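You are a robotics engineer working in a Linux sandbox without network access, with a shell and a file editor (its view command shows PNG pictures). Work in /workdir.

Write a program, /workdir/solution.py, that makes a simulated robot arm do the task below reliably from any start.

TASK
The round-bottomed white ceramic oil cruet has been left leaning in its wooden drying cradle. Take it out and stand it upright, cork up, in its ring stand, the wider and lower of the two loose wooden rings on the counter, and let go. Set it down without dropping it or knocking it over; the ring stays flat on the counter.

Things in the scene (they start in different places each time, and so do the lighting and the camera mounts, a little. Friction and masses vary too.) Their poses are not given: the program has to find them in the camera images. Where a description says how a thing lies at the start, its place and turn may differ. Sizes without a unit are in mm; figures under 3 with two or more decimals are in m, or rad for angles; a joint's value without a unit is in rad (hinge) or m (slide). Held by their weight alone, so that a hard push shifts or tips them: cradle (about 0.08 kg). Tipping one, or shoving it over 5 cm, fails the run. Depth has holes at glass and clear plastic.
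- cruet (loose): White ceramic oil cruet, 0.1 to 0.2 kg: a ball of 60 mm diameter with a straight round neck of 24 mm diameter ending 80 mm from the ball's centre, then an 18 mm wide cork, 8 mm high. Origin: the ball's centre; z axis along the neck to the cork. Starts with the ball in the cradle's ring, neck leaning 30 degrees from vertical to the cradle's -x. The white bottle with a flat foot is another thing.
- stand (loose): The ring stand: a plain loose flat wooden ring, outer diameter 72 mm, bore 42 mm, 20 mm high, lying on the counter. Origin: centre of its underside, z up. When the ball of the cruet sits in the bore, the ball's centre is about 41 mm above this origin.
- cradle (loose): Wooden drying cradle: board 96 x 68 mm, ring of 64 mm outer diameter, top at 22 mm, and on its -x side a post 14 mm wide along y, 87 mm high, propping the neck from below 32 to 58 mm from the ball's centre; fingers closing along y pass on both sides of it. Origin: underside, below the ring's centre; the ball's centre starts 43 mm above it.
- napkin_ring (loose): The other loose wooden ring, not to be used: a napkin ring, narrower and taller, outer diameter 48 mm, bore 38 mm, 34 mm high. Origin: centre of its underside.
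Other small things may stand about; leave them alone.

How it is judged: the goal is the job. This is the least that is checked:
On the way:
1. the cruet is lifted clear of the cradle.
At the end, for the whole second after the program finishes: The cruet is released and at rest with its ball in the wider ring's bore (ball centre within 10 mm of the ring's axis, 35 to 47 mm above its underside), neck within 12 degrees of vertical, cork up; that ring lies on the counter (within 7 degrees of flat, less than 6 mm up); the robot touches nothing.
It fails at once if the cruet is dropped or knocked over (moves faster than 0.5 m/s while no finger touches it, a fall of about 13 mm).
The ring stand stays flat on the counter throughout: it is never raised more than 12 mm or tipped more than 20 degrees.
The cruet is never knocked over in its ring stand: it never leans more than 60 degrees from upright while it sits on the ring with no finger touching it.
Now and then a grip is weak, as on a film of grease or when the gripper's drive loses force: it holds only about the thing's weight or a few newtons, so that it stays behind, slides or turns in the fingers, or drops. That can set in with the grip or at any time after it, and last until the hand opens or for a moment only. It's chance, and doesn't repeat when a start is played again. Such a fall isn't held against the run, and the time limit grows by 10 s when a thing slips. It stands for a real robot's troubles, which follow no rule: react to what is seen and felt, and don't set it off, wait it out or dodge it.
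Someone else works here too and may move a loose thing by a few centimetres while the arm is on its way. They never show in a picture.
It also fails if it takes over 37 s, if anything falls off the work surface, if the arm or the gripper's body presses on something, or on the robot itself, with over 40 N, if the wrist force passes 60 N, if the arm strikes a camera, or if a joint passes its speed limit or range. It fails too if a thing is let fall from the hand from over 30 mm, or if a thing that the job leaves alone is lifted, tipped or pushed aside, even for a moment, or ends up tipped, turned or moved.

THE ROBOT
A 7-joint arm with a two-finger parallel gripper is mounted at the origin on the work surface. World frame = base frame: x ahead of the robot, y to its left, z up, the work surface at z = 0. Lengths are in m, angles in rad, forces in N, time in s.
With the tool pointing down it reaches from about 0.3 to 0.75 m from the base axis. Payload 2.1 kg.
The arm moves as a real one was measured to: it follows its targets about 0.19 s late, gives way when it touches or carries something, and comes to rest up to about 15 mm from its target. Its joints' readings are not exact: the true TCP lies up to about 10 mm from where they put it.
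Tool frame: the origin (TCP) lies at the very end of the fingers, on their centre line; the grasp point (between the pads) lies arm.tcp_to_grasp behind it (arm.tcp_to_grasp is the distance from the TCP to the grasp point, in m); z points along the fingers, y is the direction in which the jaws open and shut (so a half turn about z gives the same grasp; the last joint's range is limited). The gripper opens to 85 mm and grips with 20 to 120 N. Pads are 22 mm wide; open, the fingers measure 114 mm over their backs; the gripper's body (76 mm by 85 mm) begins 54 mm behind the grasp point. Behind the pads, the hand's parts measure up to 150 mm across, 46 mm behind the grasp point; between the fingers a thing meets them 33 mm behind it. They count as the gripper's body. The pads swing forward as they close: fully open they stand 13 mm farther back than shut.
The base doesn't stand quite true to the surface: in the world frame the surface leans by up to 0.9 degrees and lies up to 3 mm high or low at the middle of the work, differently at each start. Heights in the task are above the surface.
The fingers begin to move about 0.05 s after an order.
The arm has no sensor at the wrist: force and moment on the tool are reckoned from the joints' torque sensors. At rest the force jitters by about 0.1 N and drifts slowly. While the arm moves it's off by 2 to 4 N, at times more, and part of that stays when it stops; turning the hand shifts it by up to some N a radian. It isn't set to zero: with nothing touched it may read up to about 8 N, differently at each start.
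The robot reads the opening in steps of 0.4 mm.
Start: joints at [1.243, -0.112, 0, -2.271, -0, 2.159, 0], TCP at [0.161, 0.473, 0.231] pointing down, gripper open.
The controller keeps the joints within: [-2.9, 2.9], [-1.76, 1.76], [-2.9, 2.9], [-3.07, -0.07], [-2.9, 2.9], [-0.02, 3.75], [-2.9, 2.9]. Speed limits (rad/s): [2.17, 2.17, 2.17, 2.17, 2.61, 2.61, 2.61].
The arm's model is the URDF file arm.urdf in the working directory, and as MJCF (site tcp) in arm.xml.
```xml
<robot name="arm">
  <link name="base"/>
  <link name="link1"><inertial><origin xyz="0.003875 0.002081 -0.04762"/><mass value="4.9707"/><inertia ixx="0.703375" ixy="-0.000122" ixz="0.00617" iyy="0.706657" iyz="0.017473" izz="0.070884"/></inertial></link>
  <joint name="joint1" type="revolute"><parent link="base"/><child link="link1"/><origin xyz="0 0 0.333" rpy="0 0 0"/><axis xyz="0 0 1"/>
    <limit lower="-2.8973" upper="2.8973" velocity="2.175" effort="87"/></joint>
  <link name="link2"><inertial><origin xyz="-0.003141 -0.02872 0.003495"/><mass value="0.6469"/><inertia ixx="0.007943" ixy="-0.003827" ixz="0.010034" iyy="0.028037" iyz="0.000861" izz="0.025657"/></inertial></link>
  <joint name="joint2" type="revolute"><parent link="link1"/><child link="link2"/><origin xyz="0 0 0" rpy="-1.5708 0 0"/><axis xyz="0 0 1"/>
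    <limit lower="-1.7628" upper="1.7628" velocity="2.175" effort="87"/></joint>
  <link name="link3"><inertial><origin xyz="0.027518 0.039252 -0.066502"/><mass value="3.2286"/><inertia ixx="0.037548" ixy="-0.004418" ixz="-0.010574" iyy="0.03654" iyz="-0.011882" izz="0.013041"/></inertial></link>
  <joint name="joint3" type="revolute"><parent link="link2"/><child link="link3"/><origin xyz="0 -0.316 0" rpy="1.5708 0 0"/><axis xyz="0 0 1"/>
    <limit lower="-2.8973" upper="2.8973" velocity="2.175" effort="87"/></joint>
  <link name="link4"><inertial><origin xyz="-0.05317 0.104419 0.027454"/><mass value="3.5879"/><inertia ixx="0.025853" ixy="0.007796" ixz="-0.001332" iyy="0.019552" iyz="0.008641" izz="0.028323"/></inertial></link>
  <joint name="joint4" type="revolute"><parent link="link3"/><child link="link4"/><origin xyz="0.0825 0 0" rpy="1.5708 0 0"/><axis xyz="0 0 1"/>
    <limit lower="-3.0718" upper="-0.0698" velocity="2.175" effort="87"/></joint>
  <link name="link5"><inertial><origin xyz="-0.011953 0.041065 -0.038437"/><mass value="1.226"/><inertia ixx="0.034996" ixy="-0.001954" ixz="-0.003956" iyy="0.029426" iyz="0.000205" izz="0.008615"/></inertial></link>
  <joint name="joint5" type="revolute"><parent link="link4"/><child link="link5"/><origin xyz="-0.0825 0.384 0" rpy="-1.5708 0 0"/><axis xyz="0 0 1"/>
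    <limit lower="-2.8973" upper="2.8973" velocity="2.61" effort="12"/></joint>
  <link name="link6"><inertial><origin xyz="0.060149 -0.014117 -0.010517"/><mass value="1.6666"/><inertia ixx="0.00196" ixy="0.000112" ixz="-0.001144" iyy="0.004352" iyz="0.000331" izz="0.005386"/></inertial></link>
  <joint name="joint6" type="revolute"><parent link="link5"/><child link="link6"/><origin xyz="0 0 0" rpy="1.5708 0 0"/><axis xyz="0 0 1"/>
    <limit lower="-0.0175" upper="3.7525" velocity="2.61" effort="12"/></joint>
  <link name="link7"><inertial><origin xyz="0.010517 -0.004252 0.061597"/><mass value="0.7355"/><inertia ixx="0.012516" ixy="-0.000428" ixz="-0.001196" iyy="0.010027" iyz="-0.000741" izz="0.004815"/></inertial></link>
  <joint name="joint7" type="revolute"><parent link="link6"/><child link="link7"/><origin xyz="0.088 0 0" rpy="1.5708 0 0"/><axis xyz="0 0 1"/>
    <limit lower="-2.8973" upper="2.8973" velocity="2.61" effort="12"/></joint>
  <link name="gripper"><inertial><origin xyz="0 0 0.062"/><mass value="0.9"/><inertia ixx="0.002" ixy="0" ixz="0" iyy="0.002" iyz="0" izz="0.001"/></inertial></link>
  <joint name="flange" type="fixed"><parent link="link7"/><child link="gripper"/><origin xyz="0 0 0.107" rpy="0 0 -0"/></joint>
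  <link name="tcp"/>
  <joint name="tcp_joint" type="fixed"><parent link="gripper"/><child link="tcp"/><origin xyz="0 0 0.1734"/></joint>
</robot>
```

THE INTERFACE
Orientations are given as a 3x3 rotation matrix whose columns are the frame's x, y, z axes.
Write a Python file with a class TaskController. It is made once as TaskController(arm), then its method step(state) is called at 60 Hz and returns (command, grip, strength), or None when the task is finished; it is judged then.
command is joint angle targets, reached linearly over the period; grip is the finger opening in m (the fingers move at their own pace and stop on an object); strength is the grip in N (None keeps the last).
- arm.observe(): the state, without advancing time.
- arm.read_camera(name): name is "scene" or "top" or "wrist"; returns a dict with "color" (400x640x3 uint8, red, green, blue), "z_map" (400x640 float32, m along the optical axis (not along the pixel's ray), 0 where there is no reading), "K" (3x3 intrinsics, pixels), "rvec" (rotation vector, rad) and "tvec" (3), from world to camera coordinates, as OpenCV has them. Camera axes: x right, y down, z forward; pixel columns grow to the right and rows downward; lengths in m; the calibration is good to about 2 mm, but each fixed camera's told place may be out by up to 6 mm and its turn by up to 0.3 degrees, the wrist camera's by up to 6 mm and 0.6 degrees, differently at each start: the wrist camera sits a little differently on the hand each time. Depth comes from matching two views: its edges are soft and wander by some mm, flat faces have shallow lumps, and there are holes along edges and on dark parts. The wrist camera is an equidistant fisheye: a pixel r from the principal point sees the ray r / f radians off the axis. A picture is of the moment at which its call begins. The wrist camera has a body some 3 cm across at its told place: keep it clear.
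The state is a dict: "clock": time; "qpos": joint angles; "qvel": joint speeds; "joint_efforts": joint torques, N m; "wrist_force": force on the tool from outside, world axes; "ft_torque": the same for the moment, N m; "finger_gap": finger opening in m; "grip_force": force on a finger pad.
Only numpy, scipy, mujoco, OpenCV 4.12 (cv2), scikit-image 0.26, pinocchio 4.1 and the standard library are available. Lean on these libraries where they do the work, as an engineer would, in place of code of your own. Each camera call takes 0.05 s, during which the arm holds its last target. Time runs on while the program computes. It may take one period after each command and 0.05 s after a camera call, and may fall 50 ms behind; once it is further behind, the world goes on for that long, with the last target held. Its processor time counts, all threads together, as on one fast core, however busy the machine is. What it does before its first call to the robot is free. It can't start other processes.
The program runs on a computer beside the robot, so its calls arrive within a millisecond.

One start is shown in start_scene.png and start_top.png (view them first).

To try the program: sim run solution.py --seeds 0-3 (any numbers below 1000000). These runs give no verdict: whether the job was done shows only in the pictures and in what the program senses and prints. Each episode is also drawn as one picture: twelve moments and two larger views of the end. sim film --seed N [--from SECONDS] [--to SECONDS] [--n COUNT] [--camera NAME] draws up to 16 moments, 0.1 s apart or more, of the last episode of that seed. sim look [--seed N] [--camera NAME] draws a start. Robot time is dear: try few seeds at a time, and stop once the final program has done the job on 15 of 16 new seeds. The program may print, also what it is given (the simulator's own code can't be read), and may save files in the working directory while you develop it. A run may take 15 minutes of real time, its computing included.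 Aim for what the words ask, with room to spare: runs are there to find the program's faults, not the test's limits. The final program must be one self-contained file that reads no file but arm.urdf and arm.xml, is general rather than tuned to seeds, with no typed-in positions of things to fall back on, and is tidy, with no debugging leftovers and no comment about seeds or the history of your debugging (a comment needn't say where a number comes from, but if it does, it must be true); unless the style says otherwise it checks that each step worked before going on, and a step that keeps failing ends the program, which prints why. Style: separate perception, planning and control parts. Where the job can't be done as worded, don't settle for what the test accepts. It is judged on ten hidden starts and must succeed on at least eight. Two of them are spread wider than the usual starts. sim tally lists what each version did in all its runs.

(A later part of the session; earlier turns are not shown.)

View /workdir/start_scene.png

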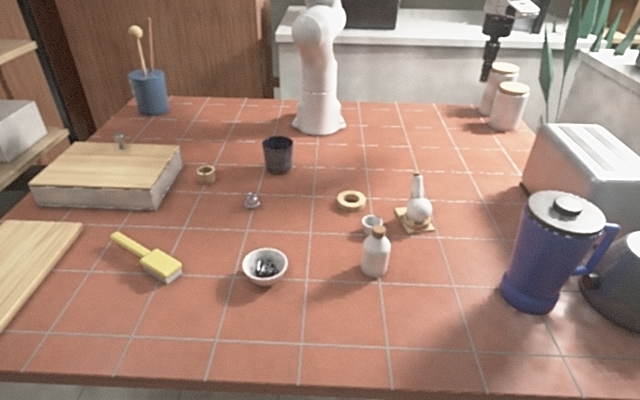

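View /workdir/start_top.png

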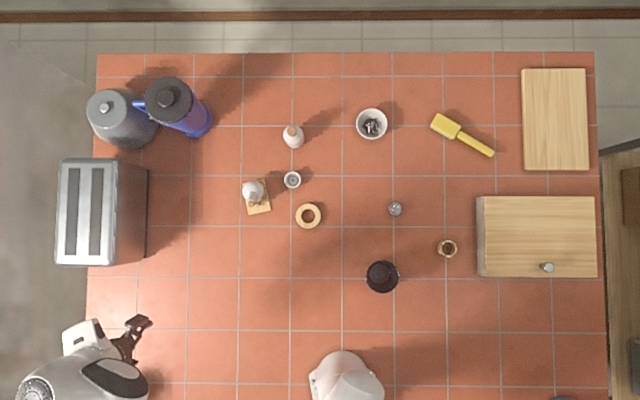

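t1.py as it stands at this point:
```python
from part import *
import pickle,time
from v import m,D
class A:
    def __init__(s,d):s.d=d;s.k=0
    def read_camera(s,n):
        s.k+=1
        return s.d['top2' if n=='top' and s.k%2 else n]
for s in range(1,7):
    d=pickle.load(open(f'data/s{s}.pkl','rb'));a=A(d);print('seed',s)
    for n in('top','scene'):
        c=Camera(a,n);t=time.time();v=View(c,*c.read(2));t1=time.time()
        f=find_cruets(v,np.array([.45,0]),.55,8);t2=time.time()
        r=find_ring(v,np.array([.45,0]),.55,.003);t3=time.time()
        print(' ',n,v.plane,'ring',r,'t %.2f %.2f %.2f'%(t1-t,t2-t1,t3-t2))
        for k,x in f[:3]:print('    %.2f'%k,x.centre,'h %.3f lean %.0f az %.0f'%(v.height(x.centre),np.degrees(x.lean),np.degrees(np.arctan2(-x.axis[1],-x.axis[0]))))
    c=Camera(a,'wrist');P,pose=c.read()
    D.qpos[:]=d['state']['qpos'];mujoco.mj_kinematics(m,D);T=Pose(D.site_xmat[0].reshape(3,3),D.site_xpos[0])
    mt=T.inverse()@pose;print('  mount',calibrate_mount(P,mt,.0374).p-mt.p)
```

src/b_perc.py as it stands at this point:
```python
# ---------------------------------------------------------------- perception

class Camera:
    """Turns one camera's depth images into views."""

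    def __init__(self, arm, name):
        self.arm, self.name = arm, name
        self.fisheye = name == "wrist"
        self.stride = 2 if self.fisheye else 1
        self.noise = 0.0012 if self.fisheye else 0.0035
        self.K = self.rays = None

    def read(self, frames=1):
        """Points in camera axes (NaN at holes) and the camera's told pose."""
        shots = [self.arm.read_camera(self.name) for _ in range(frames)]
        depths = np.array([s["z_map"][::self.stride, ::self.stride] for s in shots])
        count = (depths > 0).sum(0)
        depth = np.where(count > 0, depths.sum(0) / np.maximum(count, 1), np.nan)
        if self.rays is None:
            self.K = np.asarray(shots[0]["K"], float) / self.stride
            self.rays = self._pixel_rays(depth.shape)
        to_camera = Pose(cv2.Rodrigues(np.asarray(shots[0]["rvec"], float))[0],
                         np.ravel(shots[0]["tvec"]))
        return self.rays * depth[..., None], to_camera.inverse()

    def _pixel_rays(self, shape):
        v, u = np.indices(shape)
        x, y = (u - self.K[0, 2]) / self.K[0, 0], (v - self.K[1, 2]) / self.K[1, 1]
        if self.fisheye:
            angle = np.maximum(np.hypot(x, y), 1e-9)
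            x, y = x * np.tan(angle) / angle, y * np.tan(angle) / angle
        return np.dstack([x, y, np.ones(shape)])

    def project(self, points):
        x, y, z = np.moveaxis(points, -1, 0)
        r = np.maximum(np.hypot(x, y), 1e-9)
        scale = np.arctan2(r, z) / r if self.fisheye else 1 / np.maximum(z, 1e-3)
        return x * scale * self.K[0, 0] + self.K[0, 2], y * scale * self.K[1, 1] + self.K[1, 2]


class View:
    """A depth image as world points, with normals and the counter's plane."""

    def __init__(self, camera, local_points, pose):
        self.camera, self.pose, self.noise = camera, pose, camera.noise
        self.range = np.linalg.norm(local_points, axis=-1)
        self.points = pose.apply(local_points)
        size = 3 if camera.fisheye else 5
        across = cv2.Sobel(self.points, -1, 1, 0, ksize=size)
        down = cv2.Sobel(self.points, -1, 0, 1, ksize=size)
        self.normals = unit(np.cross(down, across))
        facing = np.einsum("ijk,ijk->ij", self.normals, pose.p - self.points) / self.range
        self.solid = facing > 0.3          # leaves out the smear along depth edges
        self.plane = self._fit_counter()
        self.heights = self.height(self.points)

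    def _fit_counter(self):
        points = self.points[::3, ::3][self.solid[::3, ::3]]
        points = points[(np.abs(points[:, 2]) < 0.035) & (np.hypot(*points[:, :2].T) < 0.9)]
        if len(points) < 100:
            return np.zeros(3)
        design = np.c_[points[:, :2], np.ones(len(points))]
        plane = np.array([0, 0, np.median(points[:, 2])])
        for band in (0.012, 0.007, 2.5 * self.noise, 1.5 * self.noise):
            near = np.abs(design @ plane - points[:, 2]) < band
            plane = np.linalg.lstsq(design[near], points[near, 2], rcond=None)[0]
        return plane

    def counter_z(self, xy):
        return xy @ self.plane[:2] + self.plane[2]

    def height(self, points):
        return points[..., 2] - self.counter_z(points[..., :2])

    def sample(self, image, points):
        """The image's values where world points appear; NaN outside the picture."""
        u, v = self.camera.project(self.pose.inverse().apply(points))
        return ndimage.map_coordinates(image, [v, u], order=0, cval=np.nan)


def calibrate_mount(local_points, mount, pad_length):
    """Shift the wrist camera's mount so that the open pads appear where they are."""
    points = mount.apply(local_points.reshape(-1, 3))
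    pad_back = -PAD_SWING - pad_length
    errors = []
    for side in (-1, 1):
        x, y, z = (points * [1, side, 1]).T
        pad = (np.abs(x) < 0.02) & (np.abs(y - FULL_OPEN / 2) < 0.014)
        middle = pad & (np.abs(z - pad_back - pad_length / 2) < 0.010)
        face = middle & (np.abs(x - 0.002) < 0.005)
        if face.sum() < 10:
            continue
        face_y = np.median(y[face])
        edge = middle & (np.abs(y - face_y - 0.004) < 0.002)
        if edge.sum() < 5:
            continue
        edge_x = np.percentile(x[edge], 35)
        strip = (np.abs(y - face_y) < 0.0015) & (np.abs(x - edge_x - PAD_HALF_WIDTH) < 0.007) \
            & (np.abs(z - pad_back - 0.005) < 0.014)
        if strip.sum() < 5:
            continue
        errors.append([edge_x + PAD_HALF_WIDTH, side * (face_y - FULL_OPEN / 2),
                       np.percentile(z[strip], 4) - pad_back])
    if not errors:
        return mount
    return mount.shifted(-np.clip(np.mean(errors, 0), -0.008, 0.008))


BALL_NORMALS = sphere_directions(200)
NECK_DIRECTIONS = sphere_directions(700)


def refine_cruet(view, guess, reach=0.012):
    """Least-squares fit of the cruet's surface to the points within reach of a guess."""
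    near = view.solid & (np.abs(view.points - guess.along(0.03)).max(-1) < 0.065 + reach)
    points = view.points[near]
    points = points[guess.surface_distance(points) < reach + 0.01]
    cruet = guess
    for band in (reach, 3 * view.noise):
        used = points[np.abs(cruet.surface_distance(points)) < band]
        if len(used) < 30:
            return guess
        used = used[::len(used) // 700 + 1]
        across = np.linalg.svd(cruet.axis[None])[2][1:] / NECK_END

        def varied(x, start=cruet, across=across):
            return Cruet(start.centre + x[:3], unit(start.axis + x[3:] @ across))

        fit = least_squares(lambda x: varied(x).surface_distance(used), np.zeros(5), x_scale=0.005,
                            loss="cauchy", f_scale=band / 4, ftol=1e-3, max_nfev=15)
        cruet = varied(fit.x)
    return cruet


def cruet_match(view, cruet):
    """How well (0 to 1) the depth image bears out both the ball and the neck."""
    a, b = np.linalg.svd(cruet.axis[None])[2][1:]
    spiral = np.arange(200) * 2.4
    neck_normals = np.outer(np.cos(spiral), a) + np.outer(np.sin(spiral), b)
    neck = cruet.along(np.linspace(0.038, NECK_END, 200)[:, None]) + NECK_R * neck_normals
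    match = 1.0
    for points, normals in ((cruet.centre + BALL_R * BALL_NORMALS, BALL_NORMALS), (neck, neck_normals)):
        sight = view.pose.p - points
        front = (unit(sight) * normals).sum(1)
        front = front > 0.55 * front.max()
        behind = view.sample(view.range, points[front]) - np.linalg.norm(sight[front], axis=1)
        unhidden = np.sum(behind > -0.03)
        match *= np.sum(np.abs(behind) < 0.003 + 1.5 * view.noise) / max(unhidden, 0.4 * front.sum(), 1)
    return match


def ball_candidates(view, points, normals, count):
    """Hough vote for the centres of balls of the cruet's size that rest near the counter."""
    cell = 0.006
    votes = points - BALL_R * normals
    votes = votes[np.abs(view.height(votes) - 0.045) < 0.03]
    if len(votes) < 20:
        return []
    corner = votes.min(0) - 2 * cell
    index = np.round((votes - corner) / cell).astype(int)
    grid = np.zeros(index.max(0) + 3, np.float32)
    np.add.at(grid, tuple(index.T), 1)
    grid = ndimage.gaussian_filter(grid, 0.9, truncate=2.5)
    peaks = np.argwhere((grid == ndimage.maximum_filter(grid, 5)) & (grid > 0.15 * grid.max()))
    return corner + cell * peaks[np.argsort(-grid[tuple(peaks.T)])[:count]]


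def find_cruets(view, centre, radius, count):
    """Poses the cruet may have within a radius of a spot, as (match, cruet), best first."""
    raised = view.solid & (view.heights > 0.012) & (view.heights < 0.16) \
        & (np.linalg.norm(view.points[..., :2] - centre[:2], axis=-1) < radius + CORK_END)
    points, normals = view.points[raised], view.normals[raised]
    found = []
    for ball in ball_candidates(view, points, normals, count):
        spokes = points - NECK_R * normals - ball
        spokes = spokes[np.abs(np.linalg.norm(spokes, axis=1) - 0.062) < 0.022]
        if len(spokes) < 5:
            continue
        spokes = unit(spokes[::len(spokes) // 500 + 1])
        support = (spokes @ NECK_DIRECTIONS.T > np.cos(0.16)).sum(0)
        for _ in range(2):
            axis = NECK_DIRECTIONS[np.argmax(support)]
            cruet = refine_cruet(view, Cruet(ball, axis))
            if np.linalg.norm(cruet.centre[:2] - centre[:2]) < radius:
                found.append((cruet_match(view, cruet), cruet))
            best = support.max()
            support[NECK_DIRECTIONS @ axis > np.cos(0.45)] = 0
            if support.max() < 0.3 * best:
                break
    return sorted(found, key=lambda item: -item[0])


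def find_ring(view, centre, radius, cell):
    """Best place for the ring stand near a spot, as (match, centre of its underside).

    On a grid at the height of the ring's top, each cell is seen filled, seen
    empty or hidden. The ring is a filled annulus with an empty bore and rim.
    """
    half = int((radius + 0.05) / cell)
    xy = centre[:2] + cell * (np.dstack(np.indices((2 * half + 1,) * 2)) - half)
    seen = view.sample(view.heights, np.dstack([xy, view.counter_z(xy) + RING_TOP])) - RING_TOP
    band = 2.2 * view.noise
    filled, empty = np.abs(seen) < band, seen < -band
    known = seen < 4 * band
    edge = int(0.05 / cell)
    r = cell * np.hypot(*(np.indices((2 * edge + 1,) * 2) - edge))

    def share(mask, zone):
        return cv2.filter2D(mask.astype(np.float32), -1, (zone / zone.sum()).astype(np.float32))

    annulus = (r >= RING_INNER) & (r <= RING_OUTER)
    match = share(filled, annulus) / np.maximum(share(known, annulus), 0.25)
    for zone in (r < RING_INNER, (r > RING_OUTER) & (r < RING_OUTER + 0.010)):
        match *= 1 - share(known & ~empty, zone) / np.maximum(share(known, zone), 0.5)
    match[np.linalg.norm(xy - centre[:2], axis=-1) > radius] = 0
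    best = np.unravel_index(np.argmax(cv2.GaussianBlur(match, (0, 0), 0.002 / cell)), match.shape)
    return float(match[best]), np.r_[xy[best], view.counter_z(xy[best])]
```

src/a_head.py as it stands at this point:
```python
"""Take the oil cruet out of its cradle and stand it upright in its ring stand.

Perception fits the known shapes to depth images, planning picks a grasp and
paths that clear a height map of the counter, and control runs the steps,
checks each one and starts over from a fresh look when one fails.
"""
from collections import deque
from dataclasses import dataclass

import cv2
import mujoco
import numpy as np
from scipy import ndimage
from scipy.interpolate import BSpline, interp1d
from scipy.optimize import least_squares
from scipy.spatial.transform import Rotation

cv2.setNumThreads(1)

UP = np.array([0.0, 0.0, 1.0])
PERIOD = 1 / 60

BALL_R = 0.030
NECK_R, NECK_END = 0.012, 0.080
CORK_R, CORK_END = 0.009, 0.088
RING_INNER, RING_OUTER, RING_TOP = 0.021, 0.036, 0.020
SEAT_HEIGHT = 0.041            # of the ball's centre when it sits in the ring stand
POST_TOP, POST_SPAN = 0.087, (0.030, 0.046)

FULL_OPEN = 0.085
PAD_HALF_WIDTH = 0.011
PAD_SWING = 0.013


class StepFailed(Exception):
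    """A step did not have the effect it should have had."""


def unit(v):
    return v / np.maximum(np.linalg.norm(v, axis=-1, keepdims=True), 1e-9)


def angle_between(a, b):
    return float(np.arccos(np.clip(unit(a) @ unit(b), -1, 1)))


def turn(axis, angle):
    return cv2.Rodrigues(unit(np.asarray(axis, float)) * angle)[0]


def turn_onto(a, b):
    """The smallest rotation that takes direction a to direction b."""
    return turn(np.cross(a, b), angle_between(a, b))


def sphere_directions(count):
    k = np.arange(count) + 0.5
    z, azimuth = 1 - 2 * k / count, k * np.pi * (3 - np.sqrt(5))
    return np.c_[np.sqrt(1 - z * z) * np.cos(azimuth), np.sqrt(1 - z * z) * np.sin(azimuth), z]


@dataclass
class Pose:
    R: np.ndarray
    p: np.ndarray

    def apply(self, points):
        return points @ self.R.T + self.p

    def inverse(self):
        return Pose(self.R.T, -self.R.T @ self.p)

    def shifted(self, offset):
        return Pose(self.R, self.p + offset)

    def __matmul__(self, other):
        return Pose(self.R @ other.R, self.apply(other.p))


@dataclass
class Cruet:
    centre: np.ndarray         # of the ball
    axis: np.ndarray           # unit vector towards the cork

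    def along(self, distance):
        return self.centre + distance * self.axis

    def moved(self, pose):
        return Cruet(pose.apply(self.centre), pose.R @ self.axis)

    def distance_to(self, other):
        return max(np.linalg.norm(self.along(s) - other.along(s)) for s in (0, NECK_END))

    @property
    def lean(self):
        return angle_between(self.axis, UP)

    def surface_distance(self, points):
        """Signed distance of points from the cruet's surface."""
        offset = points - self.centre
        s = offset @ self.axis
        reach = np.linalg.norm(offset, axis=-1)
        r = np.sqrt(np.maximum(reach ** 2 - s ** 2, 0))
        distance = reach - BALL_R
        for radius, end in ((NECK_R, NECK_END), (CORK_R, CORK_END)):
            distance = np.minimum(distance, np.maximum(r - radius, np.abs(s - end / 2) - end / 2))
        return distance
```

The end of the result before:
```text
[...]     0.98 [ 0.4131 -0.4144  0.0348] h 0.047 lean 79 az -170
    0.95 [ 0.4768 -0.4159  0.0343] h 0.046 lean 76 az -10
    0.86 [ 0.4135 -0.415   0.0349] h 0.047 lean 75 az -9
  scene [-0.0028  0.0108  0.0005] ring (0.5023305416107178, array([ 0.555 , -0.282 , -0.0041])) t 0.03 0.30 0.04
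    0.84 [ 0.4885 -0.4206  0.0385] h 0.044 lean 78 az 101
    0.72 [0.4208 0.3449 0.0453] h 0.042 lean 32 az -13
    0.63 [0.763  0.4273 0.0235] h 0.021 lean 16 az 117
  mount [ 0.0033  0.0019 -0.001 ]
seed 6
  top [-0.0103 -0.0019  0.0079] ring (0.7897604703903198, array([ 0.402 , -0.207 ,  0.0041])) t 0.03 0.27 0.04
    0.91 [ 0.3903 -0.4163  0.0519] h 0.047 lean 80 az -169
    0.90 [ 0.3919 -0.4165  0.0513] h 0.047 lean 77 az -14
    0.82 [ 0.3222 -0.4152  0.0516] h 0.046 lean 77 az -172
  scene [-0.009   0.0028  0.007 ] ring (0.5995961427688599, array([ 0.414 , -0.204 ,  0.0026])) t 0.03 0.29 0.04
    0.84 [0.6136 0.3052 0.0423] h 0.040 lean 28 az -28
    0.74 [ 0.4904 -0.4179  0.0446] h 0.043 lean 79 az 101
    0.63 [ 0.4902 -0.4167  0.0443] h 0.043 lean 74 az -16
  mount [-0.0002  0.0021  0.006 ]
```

```bash
cd /workdir; python - <<'E'
s=open('src/b_perc.py').read()
i=s.index('def cruet_match'); j=s.index('def ball_candidates')
s=s[:i]+'''def shape_match(view, points, normals, halo, slack=0.003):
    """Share of a surface seen where it should be, times the share of its halo seen empty."""
    def depth_beyond(samples):
        return view.sample(view.range, samples) - np.linalg.norm(view.pose.p - samples, axis=1)

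    def share(good, beyond):
        return good.sum() / max(np.sum(beyond > -0.04), 0.5 * len(beyond))

    front = (unit(view.pose.p - points) * normals).sum(1)
    on_surface, on_halo = depth_beyond(points[front > 0.55 * front.max()]), depth_beyond(halo)
    return share(np.abs(on_surface) < slack + 1.5 * view.noise, on_surface) * share(on_halo > 0, on_halo)


def ball_match(view, centre, slack=0.003):
    halo = centre + (BALL_R + HALO) * circle_about(view.pose.p - centre, np.arange(40) * np.pi / 20)
    return shape_match(view, centre + BALL_R * BALL_NORMALS, BALL_NORMALS, halo, slack)


def cruet_match(view, cruet):
    """How well (0 to 1) the depth image bears out both the ball and the neck."""
    core = cruet.along(np.linspace(0.038, NECK_END, 200)[:, None])
    normals = circle_about(cruet.axis, np.arange(200) * 2.4)
    side = (NECK_R + HALO) * unit(np.cross(cruet.axis, view.pose.p - cruet.centre))
    halo = np.r_[core[::10] + side, core[::10] - side]
    return ball_match(view, cruet.centre) * shape_match(view, core + NECK_R * normals, normals, halo)


'''+s[j:]
s=s.replace("    return corner + cell * peaks[np.argsort(-grid[tuple(peaks.T)])[:count]]","""    centres = corner + cell * peaks[np.argsort(-grid[tuple(peaks.T)])[:25 * count]]
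    return sorted(centres, key=lambda centre: -ball_match(view, centre, slack=cell))[:count]""")
s=s.replace("NECK_DIRECTIONS = sphere_directions(700)","NECK_DIRECTIONS = sphere_directions(700)[:525]      # down to 30 degrees below level\nHALO = 0.008")
s=s.replace("np.linalg.svd(cruet.axis[None])[2][1:] / NECK_END","circle_about(cruet.axis, [0, np.pi / 2]) / NECK_END")
open('src/b_perc.py','w').write(s)
s=open('src/a_head.py').read()
s=s.replace("def sphere_directions",'''def circle_about(axis, angles):
    """Unit vectors square to an axis, at the given angles about it."""
    return np.c_[np.cos(angles), np.sin(angles)] @ np.linalg.svd(axis[None])[2][1:]


def sphere_directions''')
open('src/a_head.py','w').write(s)
E
cat src/a_head.py src/b_perc.py > part.py; sed -i 's/.55,8)/.55,4)/' t1.py; python t1.py
```

```text
seed 1
  top [-0.0142  0.0041  0.0072] ring (0.6950827836990356, array([ 0.594 ,  0.261 , -0.0001])) t 0.06 0.08 0.04
    0.63 [0.432  0.0864 0.044 ] h 0.043 lean 29 az 39
    0.25 [0.7199 0.191  0.0549] h 0.057 lean 5 az 140
    0.21 [ 0.7714 -0.2668  0.0012] h 0.006 lean 82 az 36
  scene [-0.0119  0.0017  0.0024] ring (0.5158644318580627, array([ 0.6   ,  0.249 , -0.0043])) t 0.05 0.12 0.04
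    0.52 [0.4401 0.0778 0.0384] h 0.041 lean 31 az 36
    0.37 [0.7218 0.1769 0.0499] h 0.056 lean 2 az -111
    0.36 [ 0.4893 -0.4166  0.0396] h 0.044 lean 75 az -15
  mount [-0.0025 -0.0037  0.0027]
seed 2
  top [ 0.0056  0.0109 -0.0019] ring (0.7322136163711548, array([0.582 , 0.009 , 0.0015])) t 0.04 0.13 0.04
    0.70 [ 0.5451 -0.2919  0.039 ] h 0.041 lean 29 az -19
    0.27 [0.7459 0.1284 0.0589] h 0.055 lean 1 az -33
    0.20 [ 0.3276 -0.4078  0.0407] h 0.045 lean 70 az -176
  scene [ 0.0028  0.0153 -0.0044] ring (0.5490472912788391, array([ 0.579 ,  0.009 , -0.0027])) t 0.03 0.12 0.04
    0.47 [ 0.535  -0.2893  0.0324] h 0.040 lean 29 az -20
    0.33 [0.7347 0.1274 0.0547] h 0.055 lean 9 az -110
    0.33 [ 0.485  -0.4149  0.0361] h 0.046 lean 80 az 103
  mount [-0.0048  0.0013  0.0023]
seed 3
  top [ 0.0144  0.001  -0.0093] ring (0.7358880639076233, array([ 0.633 ,  0.114 , -0.0001])) t 0.03 0.11 0.04
    0.69 [ 0.5475 -0.0235  0.0409] h 0.042 lean 31 az 15
    0.23 [ 0.3262 -0.4156  0.0402] h 0.045 lean 76 az -170
    0.13 [0.7528 0.1207 0.0636] h 0.062 lean 8 az 31
  scene [ 0.0161  0.0026 -0.0135] ring (0.5827329754829407, array([ 0.636 ,  0.117 , -0.0029])) t 0.03 0.12 0.04
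    0.55 [ 0.5463 -0.0214  0.0381] h 0.043 lean 32 az 18
    0.37 [0.748  0.1208 0.0544] h 0.056 lean 9 az 93
    0.36 [ 0.4863 -0.4132  0.037 ] h 0.044 lean 80 az 104
  mount [-0.      0.0005  0.0027]
seed 4
  top [-0.0109 -0.0029 -0.0012] ring (0.8018167614936829, array([ 0.534 ,  0.069 , -0.0072])) t 0.03 0.17 0.04
    0.60 [ 0.6762 -0.1472  0.0341] h 0.042 lean 33 az -20
    0.25 [ 0.3194 -0.4147  0.043 ] h 0.046 lean 78 az -169
    0.23 [ 0.6753 -0.1465  0.0342] h 0.042 lean 115 az -156
  scene [-0.0113 -0.0011  0.0157] ring (0.6412952542304993, array([0.543 , 0.066 , 0.0095])) t 0.03 0.17 0.04
    0.63 [ 0.676  -0.1446  0.0501] h 0.042 lean 29 az -19
    0.38 [0.6953 0.1518 0.0616] h 0.054 lean 7 az 102
    0.31 [ 0.4887 -0.4167  0.055 ] h 0.044 lean 77 az 101
  mount [ 0.0009  0.0004 -0.0039]
seed 5
  top [-0.0005  0.0133 -0.0063] ring (0.7457287311553955, array([ 0.549 , -0.279 , -0.0103])) t 0.03 0.11 0.04
    0.64 [0.4243 0.3516 0.0409] h 0.043 lean 30 az -9
    0.27 [ 0.7551 -0.2902 -0.0027] h 0.008 lean 81 az 86
    0.25 [ 0.3197 -0.4126  0.0333] h 0.045 lean 73 az -171
  scene [-0.0028  0.0108  0.0005] ring (0.5023305416107178, array([ 0.555 , -0.282 , -0.0041])) t 0.03 0.11 0.04
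    0.50 [0.4208 0.3449 0.0453] h 0.042 lean 32 az -13
    0.25 [0.6919 0.195  0.0572] h 0.057 lean 13 az 107
    0.12 [0.6967 0.1936 0.0149] h 0.014 lean 14 az 147
  mount [ 0.0033  0.0019 -0.001 ]
seed 6
  top [-0.0103 -0.0019  0.0079] ring (0.7897604703903198, array([ 0.402 , -0.207 ,  0.0041])) t 0.03 0.13 0.04
    0.67 [0.6087 0.3045 0.042 ] h 0.041 lean 28 az -26
    0.22 [ 0.3222 -0.4152  0.0516] h 0.046 lean 77 az -172
    0.14 [0.7318 0.1468 0.0631] h 0.063 lean 21 az 34
  scene [-0.009   0.0028  0.007 ] ring (0.5995961427688599, array([ 0.414 , -0.204 ,  0.0026])) t 0.03 0.11 0.04
    0.58 [0.6136 0.3052 0.0423] h 0.040 lean 28 az -28
    0.35 [ 0.4904 -0.4179  0.0446] h 0.043 lean 79 az 101
    0.34 [ 0.4902 -0.4167  0.0443] h 0.043 lean 74 az -16
  mount [-0.0002  0.0021  0.006 ]
```

```bash
cd /workdir; cat > src/c_perc2.py <<'E'
class Perception:
    """Finds the cruet and the ring stand, roughly from afar and finely from the wrist."""

    WORK_CENTRE, WORK_RADIUS = np.array([0.42, 0.0]), 0.55
    MIN_MATCH = 0.35

    def __init__(self, arm):
        self.pad_length = 2 * arm.tcp_to_grasp
        self.top, self.scene, self.wrist = (Camera(arm, n) for n in ("top", "scene", "wrist"))
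        self.mount = None

    def calibrate(self, tool):
        points, told = self.wrist.read(frames=2)
        self.mount = calibrate_mount(points, tool.inverse() @ told, self.pad_length)

    def fixed_views(self):
        return [View(camera, *camera.read(frames=2)) for camera in (self.top, self.scene)]

    def wrist_view(self, tool, finger_gap):
        """The wrist camera's view with the fingers cut out."""
        points, _ = self.wrist.read()
        x, y, z = np.moveaxis(self.mount.apply(points), -1, 0)
        fingers = (np.abs(x) < 0.02) & (np.abs(y) > finger_gap / 2 - 0.002) & (z < 0.003)
        points[fingers | (z < -0.052) & (np.abs(x) < 0.04)] = np.nan
        return View(self.wrist, points, tool @ self.mount)

    def survey_cruet(self, views):
        """The best-matching cruet on the counter; one at a resting height is preferred."""
        found = []
        for view in views:
            for match, cruet in find_cruets(view, self.WORK_CENTRE, self.WORK_RADIUS, count=4):
                resting = BALL_R - 0.006 < view.height(cruet.centre) < SEAT_HEIGHT + 0.008
                found.append((match if resting else 0.6 * match, cruet))
        return self._best(found)

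    def survey_ring(self, views):
        return self._best([find_ring(v, self.WORK_CENTRE, self.WORK_RADIUS, 0.003) for v in views])

    def cruet_near(self, view, guess, radius=0.1):
        tracked = refine_cruet(view, guess)
        found = [(cruet_match(view, tracked), tracked)]
        if found[0][0] < 0.75:
            found += find_cruets(view, guess.centre, radius, count=2)
        return self._best(found)

    def ring_near(self, view, guess):
        _, rough = find_ring(view, guess, 0.09, 0.003)
        return self._best([find_ring(view, rough, 0.008, 0.0007)])

    def _best(self, found):
        match, thing = max(found, key=lambda item: item[0], default=(0, None))
        print("   match", [round(float(f[0]), 2) for f in found], thing)  # DBG
        return thing if match > self.MIN_MATCH else None


E
cat > src/d_plan.py <<'E'
# ------------------------------------------------------------------ planning

class Kinematics:
    LIMIT_MARGIN = 0.10
    MOBILITY = np.array([1, 1, 0.3, 1, 1, 1, 1])      # the elbow swings out only when it must

    def __init__(self):
        self.model = mujoco.MjModel.from_xml_path("arm.xml")
        self.data = mujoco.MjData(self.model)
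        self.site = self.model.site("tcp").id
        self.low, self.high = self.model.jnt_range.T

    def tool(self, q):
        self.data.qpos[:] = q
        mujoco.mj_kinematics(self.model, self.data)
        return Pose(self.data.site_xmat[self.site].reshape(3, 3).copy(),
                    self.data.site_xpos[self.site].copy())

    def skeleton(self, q):
        """Points along the arm: base, shoulder, elbow (two), wrist (two), flange, TCP."""
        tcp = self.tool(q).p
        return np.vstack([self.data.xpos[[0, 1, 3, 4, 5, 7, 8]], tcp])

    def solve(self, goal, seed, margin=LIMIT_MARGIN):
        """Joint angles near a seed that put the tool at a pose, or None."""
        low, high = self.low + margin, self.high - margin
        q, jacobian = np.clip(seed, low, high), np.zeros((6, 7))
        for _ in range(40):
            tool = self.tool(q)
            error = np.r_[goal.p - tool.p, 0.3 * cv2.Rodrigues(goal.R @ tool.R.T)[0].ravel()]
            if error @ error < 1e-8:
                return q
            mujoco.mj_comPos(self.model, self.data)
            mujoco.mj_jacSite(self.model, self.data, jacobian[:3], jacobian[3:], self.site)
            jacobian[3:] *= 0.3
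            pull = jacobian.T @ error
            blocked = (q <= low) & (pull < 0) | (q >= high) & (pull > 0)
            weighted = jacobian * np.where(blocked, 0, self.MOBILITY)
            step = weighted.T @ np.linalg.solve(weighted @ jacobian.T + 2e-4 * np.eye(6), error)
            q = np.clip(q + step * min(1, 0.5 / max(np.abs(step).max(), 1e-9)), low, high)
        return None

    def reach(self, goal):
        """An elbow-up posture for a tool pose, well inside the joints' ranges, or None."""
        wrist = goal.p - 0.2 * goal.R[:, 2]
        heading = np.arctan2(wrist[1], wrist[0])
        level_x = turn_onto(goal.R[:, 2], -UP) @ goal.R[:, 0]
        spin = (heading - np.arctan2(level_x[1], level_x[0]) + np.pi) % (2 * np.pi) - np.pi
        q = self.solve(goal, np.array([heading, 0.3, 0, -2.0, 0, 2.3, spin]), 2 * self.LIMIT_MARGIN)
        return q if q is not None and q[3] < -0.7 else None


class Obstacles:
    """Distance field of everything on the counter but the arm and the cruet."""

    CELL = 0.01
    CORNER, SHAPE = np.array([-0.1, -0.75, 0.0]), (115, 150, 36)

    def __init__(self, views, skeleton, cruet):
        self.counter = views[0]
        tops = np.zeros(self.SHAPE[:2])
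        for view in views:
            raised = ndimage.binary_opening(view.solid & (view.heights > 0.012), np.ones((2, 2)))
            points = view.points[raised]
            points = points[cruet.surface_distance(points) > 0.02]
            for a, b, radius in zip(skeleton, skeleton[1:], (0.17, 0.12, 0.12, 0.13, 0.12, 0.12, 0.085)):
                share = np.clip((points - a) @ (b - a) / ((b - a) @ (b - a)), 0, 1)
                points = points[np.linalg.norm(points - a - np.outer(share, b - a), axis=1) > radius]
            self._raise(tops, points[:, :2], view.height(points))
        if leans_on_post(cruet):
            post = cruet.centre[:2] + np.outer(np.linspace(*POST_SPAN, 4), unit(cruet.axis[:2]))
            self._raise(tops, post, np.full(len(post), POST_TOP))
        free = tops[..., None] <= self.CELL * np.arange(self.SHAPE[2])
        self.field = self.CELL * (ndimage.distance_transform_edt(free) - 0.5)

    def _raise(self, tops, xy, heights):
        index = np.round((xy - self.CORNER[:2]) / self.CELL).astype(int)
        inside = ((index >= 0) & (index < tops.shape)).all(1)
        np.maximum.at(tops, tuple(index[inside].T), heights[inside])

    def clearance(self, centres, radii):
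        """Least gap between some spheres and the things on the counter."""
        index = (np.c_[centres[:, :2], self.counter.height(centres)] - self.CORNER) / self.CELL
        return np.min(ndimage.map_coordinates(self.field, index.T, order=1, mode="nearest") - radii)


def leans_on_post(cruet):
    return abs(cruet.lean - np.radians(30)) < np.radians(10)


def hand_spheres(opening, camera):
    """Rows of (x, y, z, radius) that cover the hand, in the tool frame."""
    finger = [(opening / 2 + 0.005, -0.015, 0.011), (opening / 2 + 0.007, -0.038, 0.013),
              (opening / 2 + 0.015, -0.068, 0.021), (0.042, -0.098, 0.024)]
    spheres = [(0, side * y, z, r) for y, z, r in finger for side in (-1, 1)]
    spheres += [(0, 0, -0.112, 0.046), (0, 0, -0.155, 0.046), (0, 0, -0.21, 0.06),
                (0, 0, -0.28, 0.065), (*camera, 0.025)]
    return np.array(spheres)


@dataclass
class Grasp:
    pose: Pose
    q: np.ndarray

    def backed_off(self, distance):
        return self.pose.shifted(-distance * self.pose.R[:, 2])


class Planner:
    """Chooses grasps, placements and paths. A held cruet is given in the tool frame."""

    OPENING = 0.062
    GRASP_ALONG_NECK = 0.063
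    STANDOFF = 0.095

    def __init__(self, kinematics, tcp_to_grasp, mount, obstacles):
        self.kinematics, self.tcp_to_grasp = kinematics, tcp_to_grasp
        self.mount, self.obstacles = mount, obstacles
        self.height = obstacles.counter.height
        self.hand = hand_spheres(self.OPENING, mount.p)

    def hand_clearance(self, pose):
        centres, radii = pose.apply(self.hand[:, :3]), self.hand[:, 3]
        body = radii > 0.02
        return min(self.obstacles.clearance(centres, radii),
                   np.min(self.height(centres[body]) - radii[body]))

    def ball_clearance(self, pose, held):
        return self.obstacles.clearance(pose.apply(held.centre[None]), BALL_R)

    def arm_clearance(self, q):
        """Gap from the forearm and wrist to the things, the counter and the arm's own column."""
        joints = self.kinematics.skeleton(q)
        centres = np.vstack([np.linspace(joints[3], joints[4], 5)[2:], joints[5:7]])
        column = np.outer(np.clip(centres[:, 2], 0, joints[1, 2]), UP)
        return min(self.obstacles.clearance(centres, 0.075), self.height(centres).min() - 0.075,
                   np.linalg.norm(centres - column, axis=1).min() - 0.16)

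    def neck_grasp(self, cruet, R, height):
        """Tool pose, turned as near to R as may be, with the neck between the pads."""
        jaws = R[:, 1] - (R[:, 1] @ cruet.axis) * cruet.axis
        R = turn_onto(R[:, 1], jaws) @ R
        tcp = cruet.along(self.GRASP_ALONG_NECK) + self.tcp_to_grasp * R[:, 2]
        too_low = 0.003 + PAD_HALF_WIDTH * abs(R[2, 0]) - height(tcp)
        return Pose(R, tcp + R[:, 2] * max(too_low, 0) / R[2, 2])

    def grasp(self, cruet, ring):
        """A neck grasp, as nearly along the neck as allows the cruet to be stood in the ring."""
        level_jaws = unit(np.cross(cruet.axis, UP))
        rolls = np.radians(np.arange(0, 360, 180 if cruet.lean > np.radians(20) else 30))
        options = []
        for roll in rolls:
            jaws = turn(cruet.axis, roll) @ level_jaws
            for slant in np.radians(np.arange(-112.5, 113, 7.5)):
                approach = turn(jaws, slant) @ -cruet.axis
                if angle_between(approach, -UP) > np.radians(47):
                    continue
                R = np.c_[np.cross(jaws, approach), jaws, approach]
                pose = self.neck_grasp(cruet, R, self.height)
                gap = self.hand_clearance(pose)
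                ball_behind_fingers = max(-R[:, 0] @ cruet.axis, 0)
                cost = abs(slant) + 0.3 * ball_behind_fingers + 60 * max(0.01 - gap, 0) \
                    + 0.1 * angle_between(jaws, np.cross(pose.p, UP))
                if gap > -0.003:
                    options.append((cost, pose))
        options.sort(key=lambda option: option[0])
        for lean in np.radians([0, 22]):
            for _, pose in options:
                grasp = Grasp(pose, self.kinematics.reach(pose))
                if grasp.q is None or self.arm_clearance(grasp.q) < 0.01:
                    continue
                if self.kinematics.reach(grasp.backed_off(self.STANDOFF)) is None:
                    continue
                if self.placement(cruet.moved(pose.inverse()), ring, grasp.q, [lean]):
                    return grasp
        raise StepFailed("no grasp on the cruet's neck is within reach and clear of other things")

    def placement(self, held, ring, q_now, leans=tuple(np.radians([0, 22]))):
        """Tool pose that seats the held cruet in the ring, upright if the arm can manage it."""
        upright = turn_onto(held.axis, UP)
        for lean in leans:
            options = []
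            tipped = turn(np.cross(UP, upright[:, 2]), lean) @ upright
            for yaw in np.radians(np.arange(0, 360, 20)):
                pose = seat(turn(UP, yaw) @ tipped, held, ring)
                gap = self.hand_clearance(pose)
                q = self.kinematics.reach(pose) if gap > 0.004 else None
                if q is not None and self.arm_clearance(q) > 0.01:
                    options.append((np.linalg.norm(q - q_now) + 100 * max(0.03 - gap, 0), Grasp(pose, q)))
            if options:
                return min(options, key=lambda option: option[0])[1]
        return None

    def ring_lookout(self, placement, held, ring):
        """Joint angles above the placement from which the wrist camera sees past the ball."""
        offsets = [np.zeros(3)] + [r * d for r in (0.03, 0.06)
                                   for d in circle_about(UP, np.arange(12) * np.pi / 6)]
        options = []
        for rise in (0.06, 0.10, 0.14):
            for offset in offsets:
                pose = placement.pose.shifted(offset + rise * UP)
                camera = pose @ self.mount
                sight = unit(ring + RING_TOP * UP - camera.p)
                blockers = np.array([pose.apply(held.centre), pose.p, pose.p - 0.04 * pose.R[:, 2]])
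                miss = np.linalg.norm(np.cross(blockers - camera.p, sight), axis=1).min()
                gap = min(self.hand_clearance(pose), self.ball_clearance(pose, held))
                cost = np.linalg.norm(offset) + rise + 4 * max(0.045 - miss, 0) \
                    + 0.5 * max(angle_between(sight, camera.R[:, 2]) - 0.45, 0) + 10 * max(0.035 - gap, 0)
                options.append((cost, pose))
        for _, pose in sorted(options, key=lambda option: option[0]):
            q = self.kinematics.solve(pose, placement.q)
            if q is not None:
                return q
        raise StepFailed("the arm cannot reach over the ring stand")

    def line(self, q, *goals):
        """Joint path that takes the tool straight through some poses, corners rounded."""
        waypoints = [q]
        for goal in goals:
            start = self.kinematics.tool(waypoints[-1])
            swing = Rotation.from_matrix(goal.R @ start.R.T).as_rotvec()
            for share in (1 / 3, 2 / 3, 1):
                pose = Pose(Rotation.from_rotvec(share * swing).as_matrix() @ start.R,
                            start.p + share * (goal.p - start.p))
                waypoints.append(self.kinematics.solve(pose, waypoints[-1]))
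                if waypoints[-1] is None:
                    raise StepFailed("a straight move leaves the arm's reach")
        return smooth_path(waypoints)

    def transit(self, start, goal, held=None):
        """The lowest arch between two postures that keeps clear of everything."""
        def gap(q):
            pose = self.kinematics.tool(q)
            least = min(self.hand_clearance(pose), self.arm_clearance(q), self.height(pose.p))
            if held is None:
                return least
            return min(least, self.ball_clearance(pose, held), self.height(pose.apply(held.centre)) - BALL_R)

        def raised(q, level):
            pose = self.kinematics.tool(q)
            return self.kinematics.solve(pose.shifted(max(level - pose.p[2], 0) * UP), q)

        wanted = min(0.04, gap(start) - 0.003, gap(goal) - 0.003)
        lowest = min(self.kinematics.tool(q).p[2] for q in (start, goal))
        best_gap, best_path = -np.inf, None
        for level in lowest + np.arange(0, 0.28, 0.03):
            over = [raised(start, level), raised(goal, level)]
            if over[0] is None or over[1] is None:
                break
            path = smooth_path([start, *np.linspace(*over, 3), goal])
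            least = min(gap(q) for q in path[::2])
            if least > best_gap:
                best_gap, best_path = least, path
            if least >= wanted:
                break
        print("   transit level %.2f gap %.3f wanted %.3f" % (level - lowest, best_gap, wanted))  # DBG
        if best_gap < min(wanted, 0.01):
            raise StepFailed("no clear path")
        return best_path


def seat(R, held, ring):
    """Tool pose of a given orientation that has the held ball in the ring's bore."""
    return Pose(R, ring + SEAT_HEIGHT * UP - R @ held.centre)


def smooth_path(waypoints):
    knots = np.r_[0, 0, np.linspace(0, 1, len(waypoints) - 1), 1, 1]
    return BSpline(knots, np.array(waypoints), 2)(np.linspace(0, 1, 61))


E
cat > src/e_ctl.py <<'E'
# ------------------------------------------------------------------- control

class Motion:
    """Drives the arm and the hand. Its moves are generators that yield once a period."""

    LAG_STEPS = 11
    JOINT_SPEED = 1.2
    TRIM_RATE, TRIM_LIMIT = 3.0, 0.06

    def __init__(self, kinematics, state):
        self.kinematics, self.state = kinematics, state
        self.reference = np.array(state["qpos"], float)
        self.trim = np.zeros(7)            # integral correction of the arm's standing error
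        self.past = deque([self.reference], maxlen=self.LAG_STEPS)
        self.forces = deque(maxlen=5)
        self.opening, self.strength = FULL_OPEN, 20.0

    def sense(self, state):
        self.state = state
        self.forces.append(state["wrist_force"])

    def command(self):
        target = np.clip(self.reference + self.trim, self.kinematics.low + 0.03, self.kinematics.high - 0.03)
        return target, self.opening, self.strength

    @property
    def tool(self):
        return self.kinematics.tool(self.state["qpos"])

    @property
    def force(self):
        return np.mean(self.forces, axis=0)

    def tick(self, trimming):
        if trimming:
            self.trim += self.TRIM_RATE * PERIOD * (self.past[0] - self.state["qpos"])
            self.trim = np.clip(self.trim, -self.TRIM_LIMIT, self.TRIM_LIMIT)
        self.past.append(self.reference)
        yield

    def follow(self, path, speed, stop=None, trimming=False):
        """Run along a joint path at a peak tool speed; True if `stop` ended it early."""
        tips = np.array([self.kinematics.tool(q).p for q in path])
        steps = np.maximum(np.linalg.norm(np.diff(tips, axis=0), axis=1) / speed,
                           np.abs(np.diff(path, axis=0)).max(1) / self.JOINT_SPEED)
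        progress = np.r_[0, np.cumsum(steps + 1e-9)]
        at = interp1d(progress / progress[-1], path, axis=0)
        duration = max(np.pi / 2 * progress[-1], 1.3 * np.sqrt(progress[-1]), 0.2)
        for phase in np.linspace(0, np.pi, int(duration / PERIOD) + 1)[1:]:
            self.reference = at((1 - np.cos(phase)) / 2)
            yield from self.tick(trimming)
            if stop is not None and stop():
                return True
        return False

    def settle(self, tolerance, timeout):
        """Wait until the tool stands still within a tolerance of where it was sent."""
        goal = self.kinematics.tool(self.reference)
        for _ in range(int(timeout / PERIOD)):
            arrived = np.linalg.norm(self.tool.p - goal.p) < tolerance
            if arrived and np.abs(self.state["qvel"]).max() < 0.03:
                return
            yield from self.tick(trimming=True)

    def grip(self, opening, strength):
        """Open or close the hand and wait until the fingers have stopped."""
        self.opening, self.strength = opening, strength
        gaps = deque(maxlen=10)
        for _ in range(int(1.5 / PERIOD)):
            yield from self.tick(trimming=False)
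            gaps.append(self.state["finger_gap"])
            if len(gaps) == gaps.maxlen and np.ptp(gaps) < 0.0005:
                return


class TaskController:
    ATTEMPTS = 5
    GRIP_FORCE = 60.0
    BUMP_FORCE = 15.0

    def __init__(self, arm):
        self.kinematics = Kinematics()
        self.arm = arm
        self.perception = Perception(arm)
        self.motion = Motion(self.kinematics, arm.observe())
        self.planner = self.ring = None
        self.job = self.run()

    def step(self, state):
        self.motion.sense(state)
        try:
            next(self.job)
        except StopIteration:
            return None
        return self.motion.command()

    def log(self, *a):  # DBG
        m = self.motion  # DBG
        print("%.2f" % m.state["clock"], *a, "err", np.round(1e3 * (m.tool.p - self.kinematics.tool(m.reference).p), 1), "F", np.round(m.force, 1), "gap %.4f gf %.0f" % (m.state["finger_gap"], m.state["grip_force"]))  # DBG

    def look(self):
        self.motion.sense(self.arm.observe())
        return self.perception.wrist_view(self.motion.tool, self.motion.state["finger_gap"])

    def move(self, *poses, speed, **options):
        return (yield from self.motion.follow(self.planner.line(self.motion.reference, *poses), speed, **options))

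    def run(self):
        m, per = self.motion, self.perception
        per.calibrate(m.tool)
        views = per.fixed_views()
        cruet, ring = per.survey_cruet(views), per.survey_ring(views)
        pl = self.planner = Planner(self.kinematics, self.arm.tcp_to_grasp, per.mount, Obstacles(views, self.kinematics.skeleton(m.reference), cruet))
        g = pl.grasp(cruet, ring)
        m.opening = pl.OPENING
        path = pl.transit(m.reference, self.kinematics.reach(g.backed_off(pl.STANDOFF)))
        yield
        self.log("planned", g.q, g.pose.R[:, 2])
        yield from m.follow(path, 0.6)
        self.log("arrived")
        yield from m.settle(0.002, 1.0)
        self.log("settled")
        for back in (0.055, 0):
            v = self.look(); cruet = per.cruet_near(v, cruet)
            g.pose = pl.neck_grasp(cruet, g.pose.R, v.height)
            yield from self.move(g.backed_off(back), speed=0.12, trimming=True)
            self.log("moved")
            yield from m.settle(0.001, 1.5)
            self.log("settled")
        v = self.look(); cruet = per.cruet_near(v, cruet); self.log("in tool", cruet.moved(m.tool.inverse()), v.height(cruet.centre))
        yield from m.grip(0, 60)
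        v = self.look(); cruet = per.cruet_near(v, cruet); held = cruet.moved(m.tool.inverse()); self.log("gripped", held)
        away = -0.016 * unit(cruet.axis * [1, 1, 0])
        yield from self.move(g.pose.shifted(away + 0.03 * UP), speed=0.1, trimming=True)
        yield from m.settle(0.003, 0.6)
        v = self.look(); held = per.cruet_near(v, held.moved(m.tool)).moved(m.tool.inverse()); self.log("lifted", held)
        p = pl.placement(held, ring, m.reference)
        yield from m.follow(pl.transit(m.reference, pl.ring_lookout(p, held, ring), held), 0.35)
        yield from m.settle(0.002, 1.0)
        v = self.look(); held = per.cruet_near(v, held.moved(m.tool)).moved(m.tool.inverse()); self.log("lookout", held)
        ring = per.ring_near(v, ring)
        pose = seat(turn_onto(p.pose.R @ held.axis, UP) @ p.pose.R, held, ring)
        yield from self.move(pose.shifted(0.04 * UP), pose.shifted(0.018 * UP), speed=0.12, trimming=True)
        yield from m.settle(0.001, 1.5)
        v = self.look(); c = per.cruet_near(v, held.moved(m.tool)); per.ring_near(v, ring); self.log("above", c.centre - ring, np.degrees(c.lean))
        yield from self.move(pose.shifted(-0.004 * UP), speed=0.03)
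        for _ in range(20): yield from m.tick(False)
        v = self.look(); c = per.cruet_near(v, held.moved(m.tool)); self.log("down", c.centre - ring, np.degrees(c.lean))
        yield from m.grip(pl.OPENING, 20)
        yield from self.move(Grasp(pose, None).backed_off(0.09), speed=0.15)
        yield from m.settle(0.005, 0.5)
        v = self.look(); c = per.cruet_near(v, c); per.ring_near(v, ring); self.log("end", c.centre - ring, np.degrees(c.lean))
E
cat > devtail.py <<'E'


import pickle
np.set_printoptions(precision=4, suppress=True, linewidth=200)
class _Arm:
    def __init__(s, arm): s.a=arm; s.tcp_to_grasp=arm.tcp_to_grasp; s.shots=[]
    def observe(s): return s.a.observe()
    def read_camera(s, n):
        st=s.a.observe(); c=s.a.read_camera(n); s.shots.append((n,st,c)); return c
_TC=TaskController
class TaskController(_TC):
    def __init__(s, arm): super().__init__(_Arm(arm)); s.rows=[]
    def step(s, st):
        try: out=super().step(st)
        except Exception:
            import traceback; print(traceback.format_exc()); out=None
        if out is None:
            name='data/run_%d.pkl'%int(abs([c for n,_,c in s.arm.shots if n=='top'][0]['tvec'][0])*1e7)
            pickle.dump((s.rows,s.arm.shots),open(name,'wb')); print(name)
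        else: s.rows.append((st,out,s.motion.reference.copy()))
        return out
E
cat > mk.sh <<'E'
cat src/*.py devtail.py > dev.py; cat src/*.py > part.py; cat src/*.py | grep -v '# DBG' > solution.py
E
sh mk.sh; sim run dev.py --seeds 1-2
```

```text
seed 1: ran (5.37 s, 0.48 s of it while the program computed)
  peaks (forces smoothed over 0.04 s; joint_speed as a share of its limit): {'wrist_N': 0.76, 'joint_speed': 0.55}
  printed:
       match [0.6, 0.07, 0.04, 0.46, 0.22, 0.06, 0.06, 0.05] Cruet(centre=array([0.4314, 0.0882, 0.0449]), axis=array([-0.3704, -0.329 ,  0.8686]))
       match [0.74, 0.53] [ 0.594   0.261  -0.0001]
       transit level 0.00 gap 0.064 wanted 0.040
    0.80 planned [ 0.4677 -0.1131 -0.2323 -2.8241  1.0787  2.9665 -1.5394] [ 0.2825  0.2509 -0.9259] err [0. 0. 0.] F [ 0.  -4.  -1.3] gap 0.0855 gf 0
    3.35 arrived err [-2.9 13.4 -0.3] F [-2.1 -4.7 -2.5] gap 0.0622 gf 0
    4.02 settled err [-0.3  0.5  0.6] F [-1.7 -2.5 -3.2] gap 0.0622 gf 0
       match [0.27, 0.24] Cruet(centre=array([0.4414, 0.0741, 0.0478]), axis=array([-0.3652, -0.3242,  0.8727]))
    Traceback (most recent call last):
      File "/workdir/dev.py", line 838, in step
        try: out=super().step(st)
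                 ~~~~~~~~~~~~^^^^
      File "/workdir/dev.py", line 764, in step
        next(self.job)
        ~~~~^^^^^^^^^^
      File "/workdir/dev.py", line 797, in run
        g.pose = pl.neck_grasp(cruet, g.pose.R, v.height)
                 ~~~~~~~~~~~~~^^^^^^^^^^^^^^^^^^^^^^^^^^^
      File "/workdir/dev.py", line 542, in neck_grasp
        jaws = R[:, 1] - (R[:, 1] @ cruet.axis) * cruet.axis
                                    ^^^^^^^^^^
    AttributeError: 'NoneType' object has no attribute 'axis'
    
    data/run_442890.pkl
seed 2: ran (5.73 s, 0.43 s of it while the program computed)
  peaks (forces smoothed over 0.04 s; joint_speed as a share of its limit): {'wrist_N': 1.5, 'joint_speed': 0.36}; upsets: ['stand was moved 19 mm at 2.5 s']
  printed:
       match [0.67, 0.14, 0.07, 0.54, 0.31, 0.16, 0.25, 0.05] Cruet(centre=array([ 0.5445, -0.292 ,  0.0395]), axis=array([-0.4387,  0.1428,  0.8872]))
       match [0.76, 0.62] [0.582  0.006  0.0015]
       transit level 0.00 gap 0.083 wanted 0.040
    0.75 planned [-1.0701  0.3786  0.5398 -2.5206  0.0605  3.4394 -0.3688] [ 0.5451 -0.1774 -0.8194] err [ 0. -0. -0.] F [-0.2 -0.6 -4.6] gap 0.0855 gf 0
    3.38 arrived err [ 8.6 13.5  0.1] F [-0.9 -2.5 -4.4] gap 0.0622 gf 0
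    4.38 settled err [-2.4 -0.6 -0.5] F [-0.7 -2.1 -3.1] gap 0.0622 gf 0
       match [0.34, 0.34] Cruet(centre=array([ 0.5376, -0.2997,  0.0426]), axis=array([-0.441 ,  0.238 ,  0.8654]))
    Traceback (most recent call last):
      File "/workdir/dev.py", line 838, in step
        try: out=super().step(st)
                 ~~~~~~~~~~~~^^^^
      File "/workdir/dev.py", line 764, in step
        next(self.job)
        ~~~~^^^^^^^^^^
      File "/workdir/dev.py", line 797, in run
        g.pose = pl.neck_grasp(cruet, g.pose.R, v.height)
                 ~~~~~~~~~~~~~^^^^^^^^^^^^^^^^^^^^^^^^^^^
      File "/workdir/dev.py", line 542, in neck_grasp
        jaws = R[:, 1] - (R[:, 1] @ cruet.axis) * cruet.axis
                                    ^^^^^^^^^^
    AttributeError: 'NoneType' object has no attribute 'axis'
    
    data/run_119847.pkl
seed 1 drawn, picture: /workdir/pics/film_8_1.png
seed 2 drawn, picture: /workdir/pics/film_8_2.png
2 run
```

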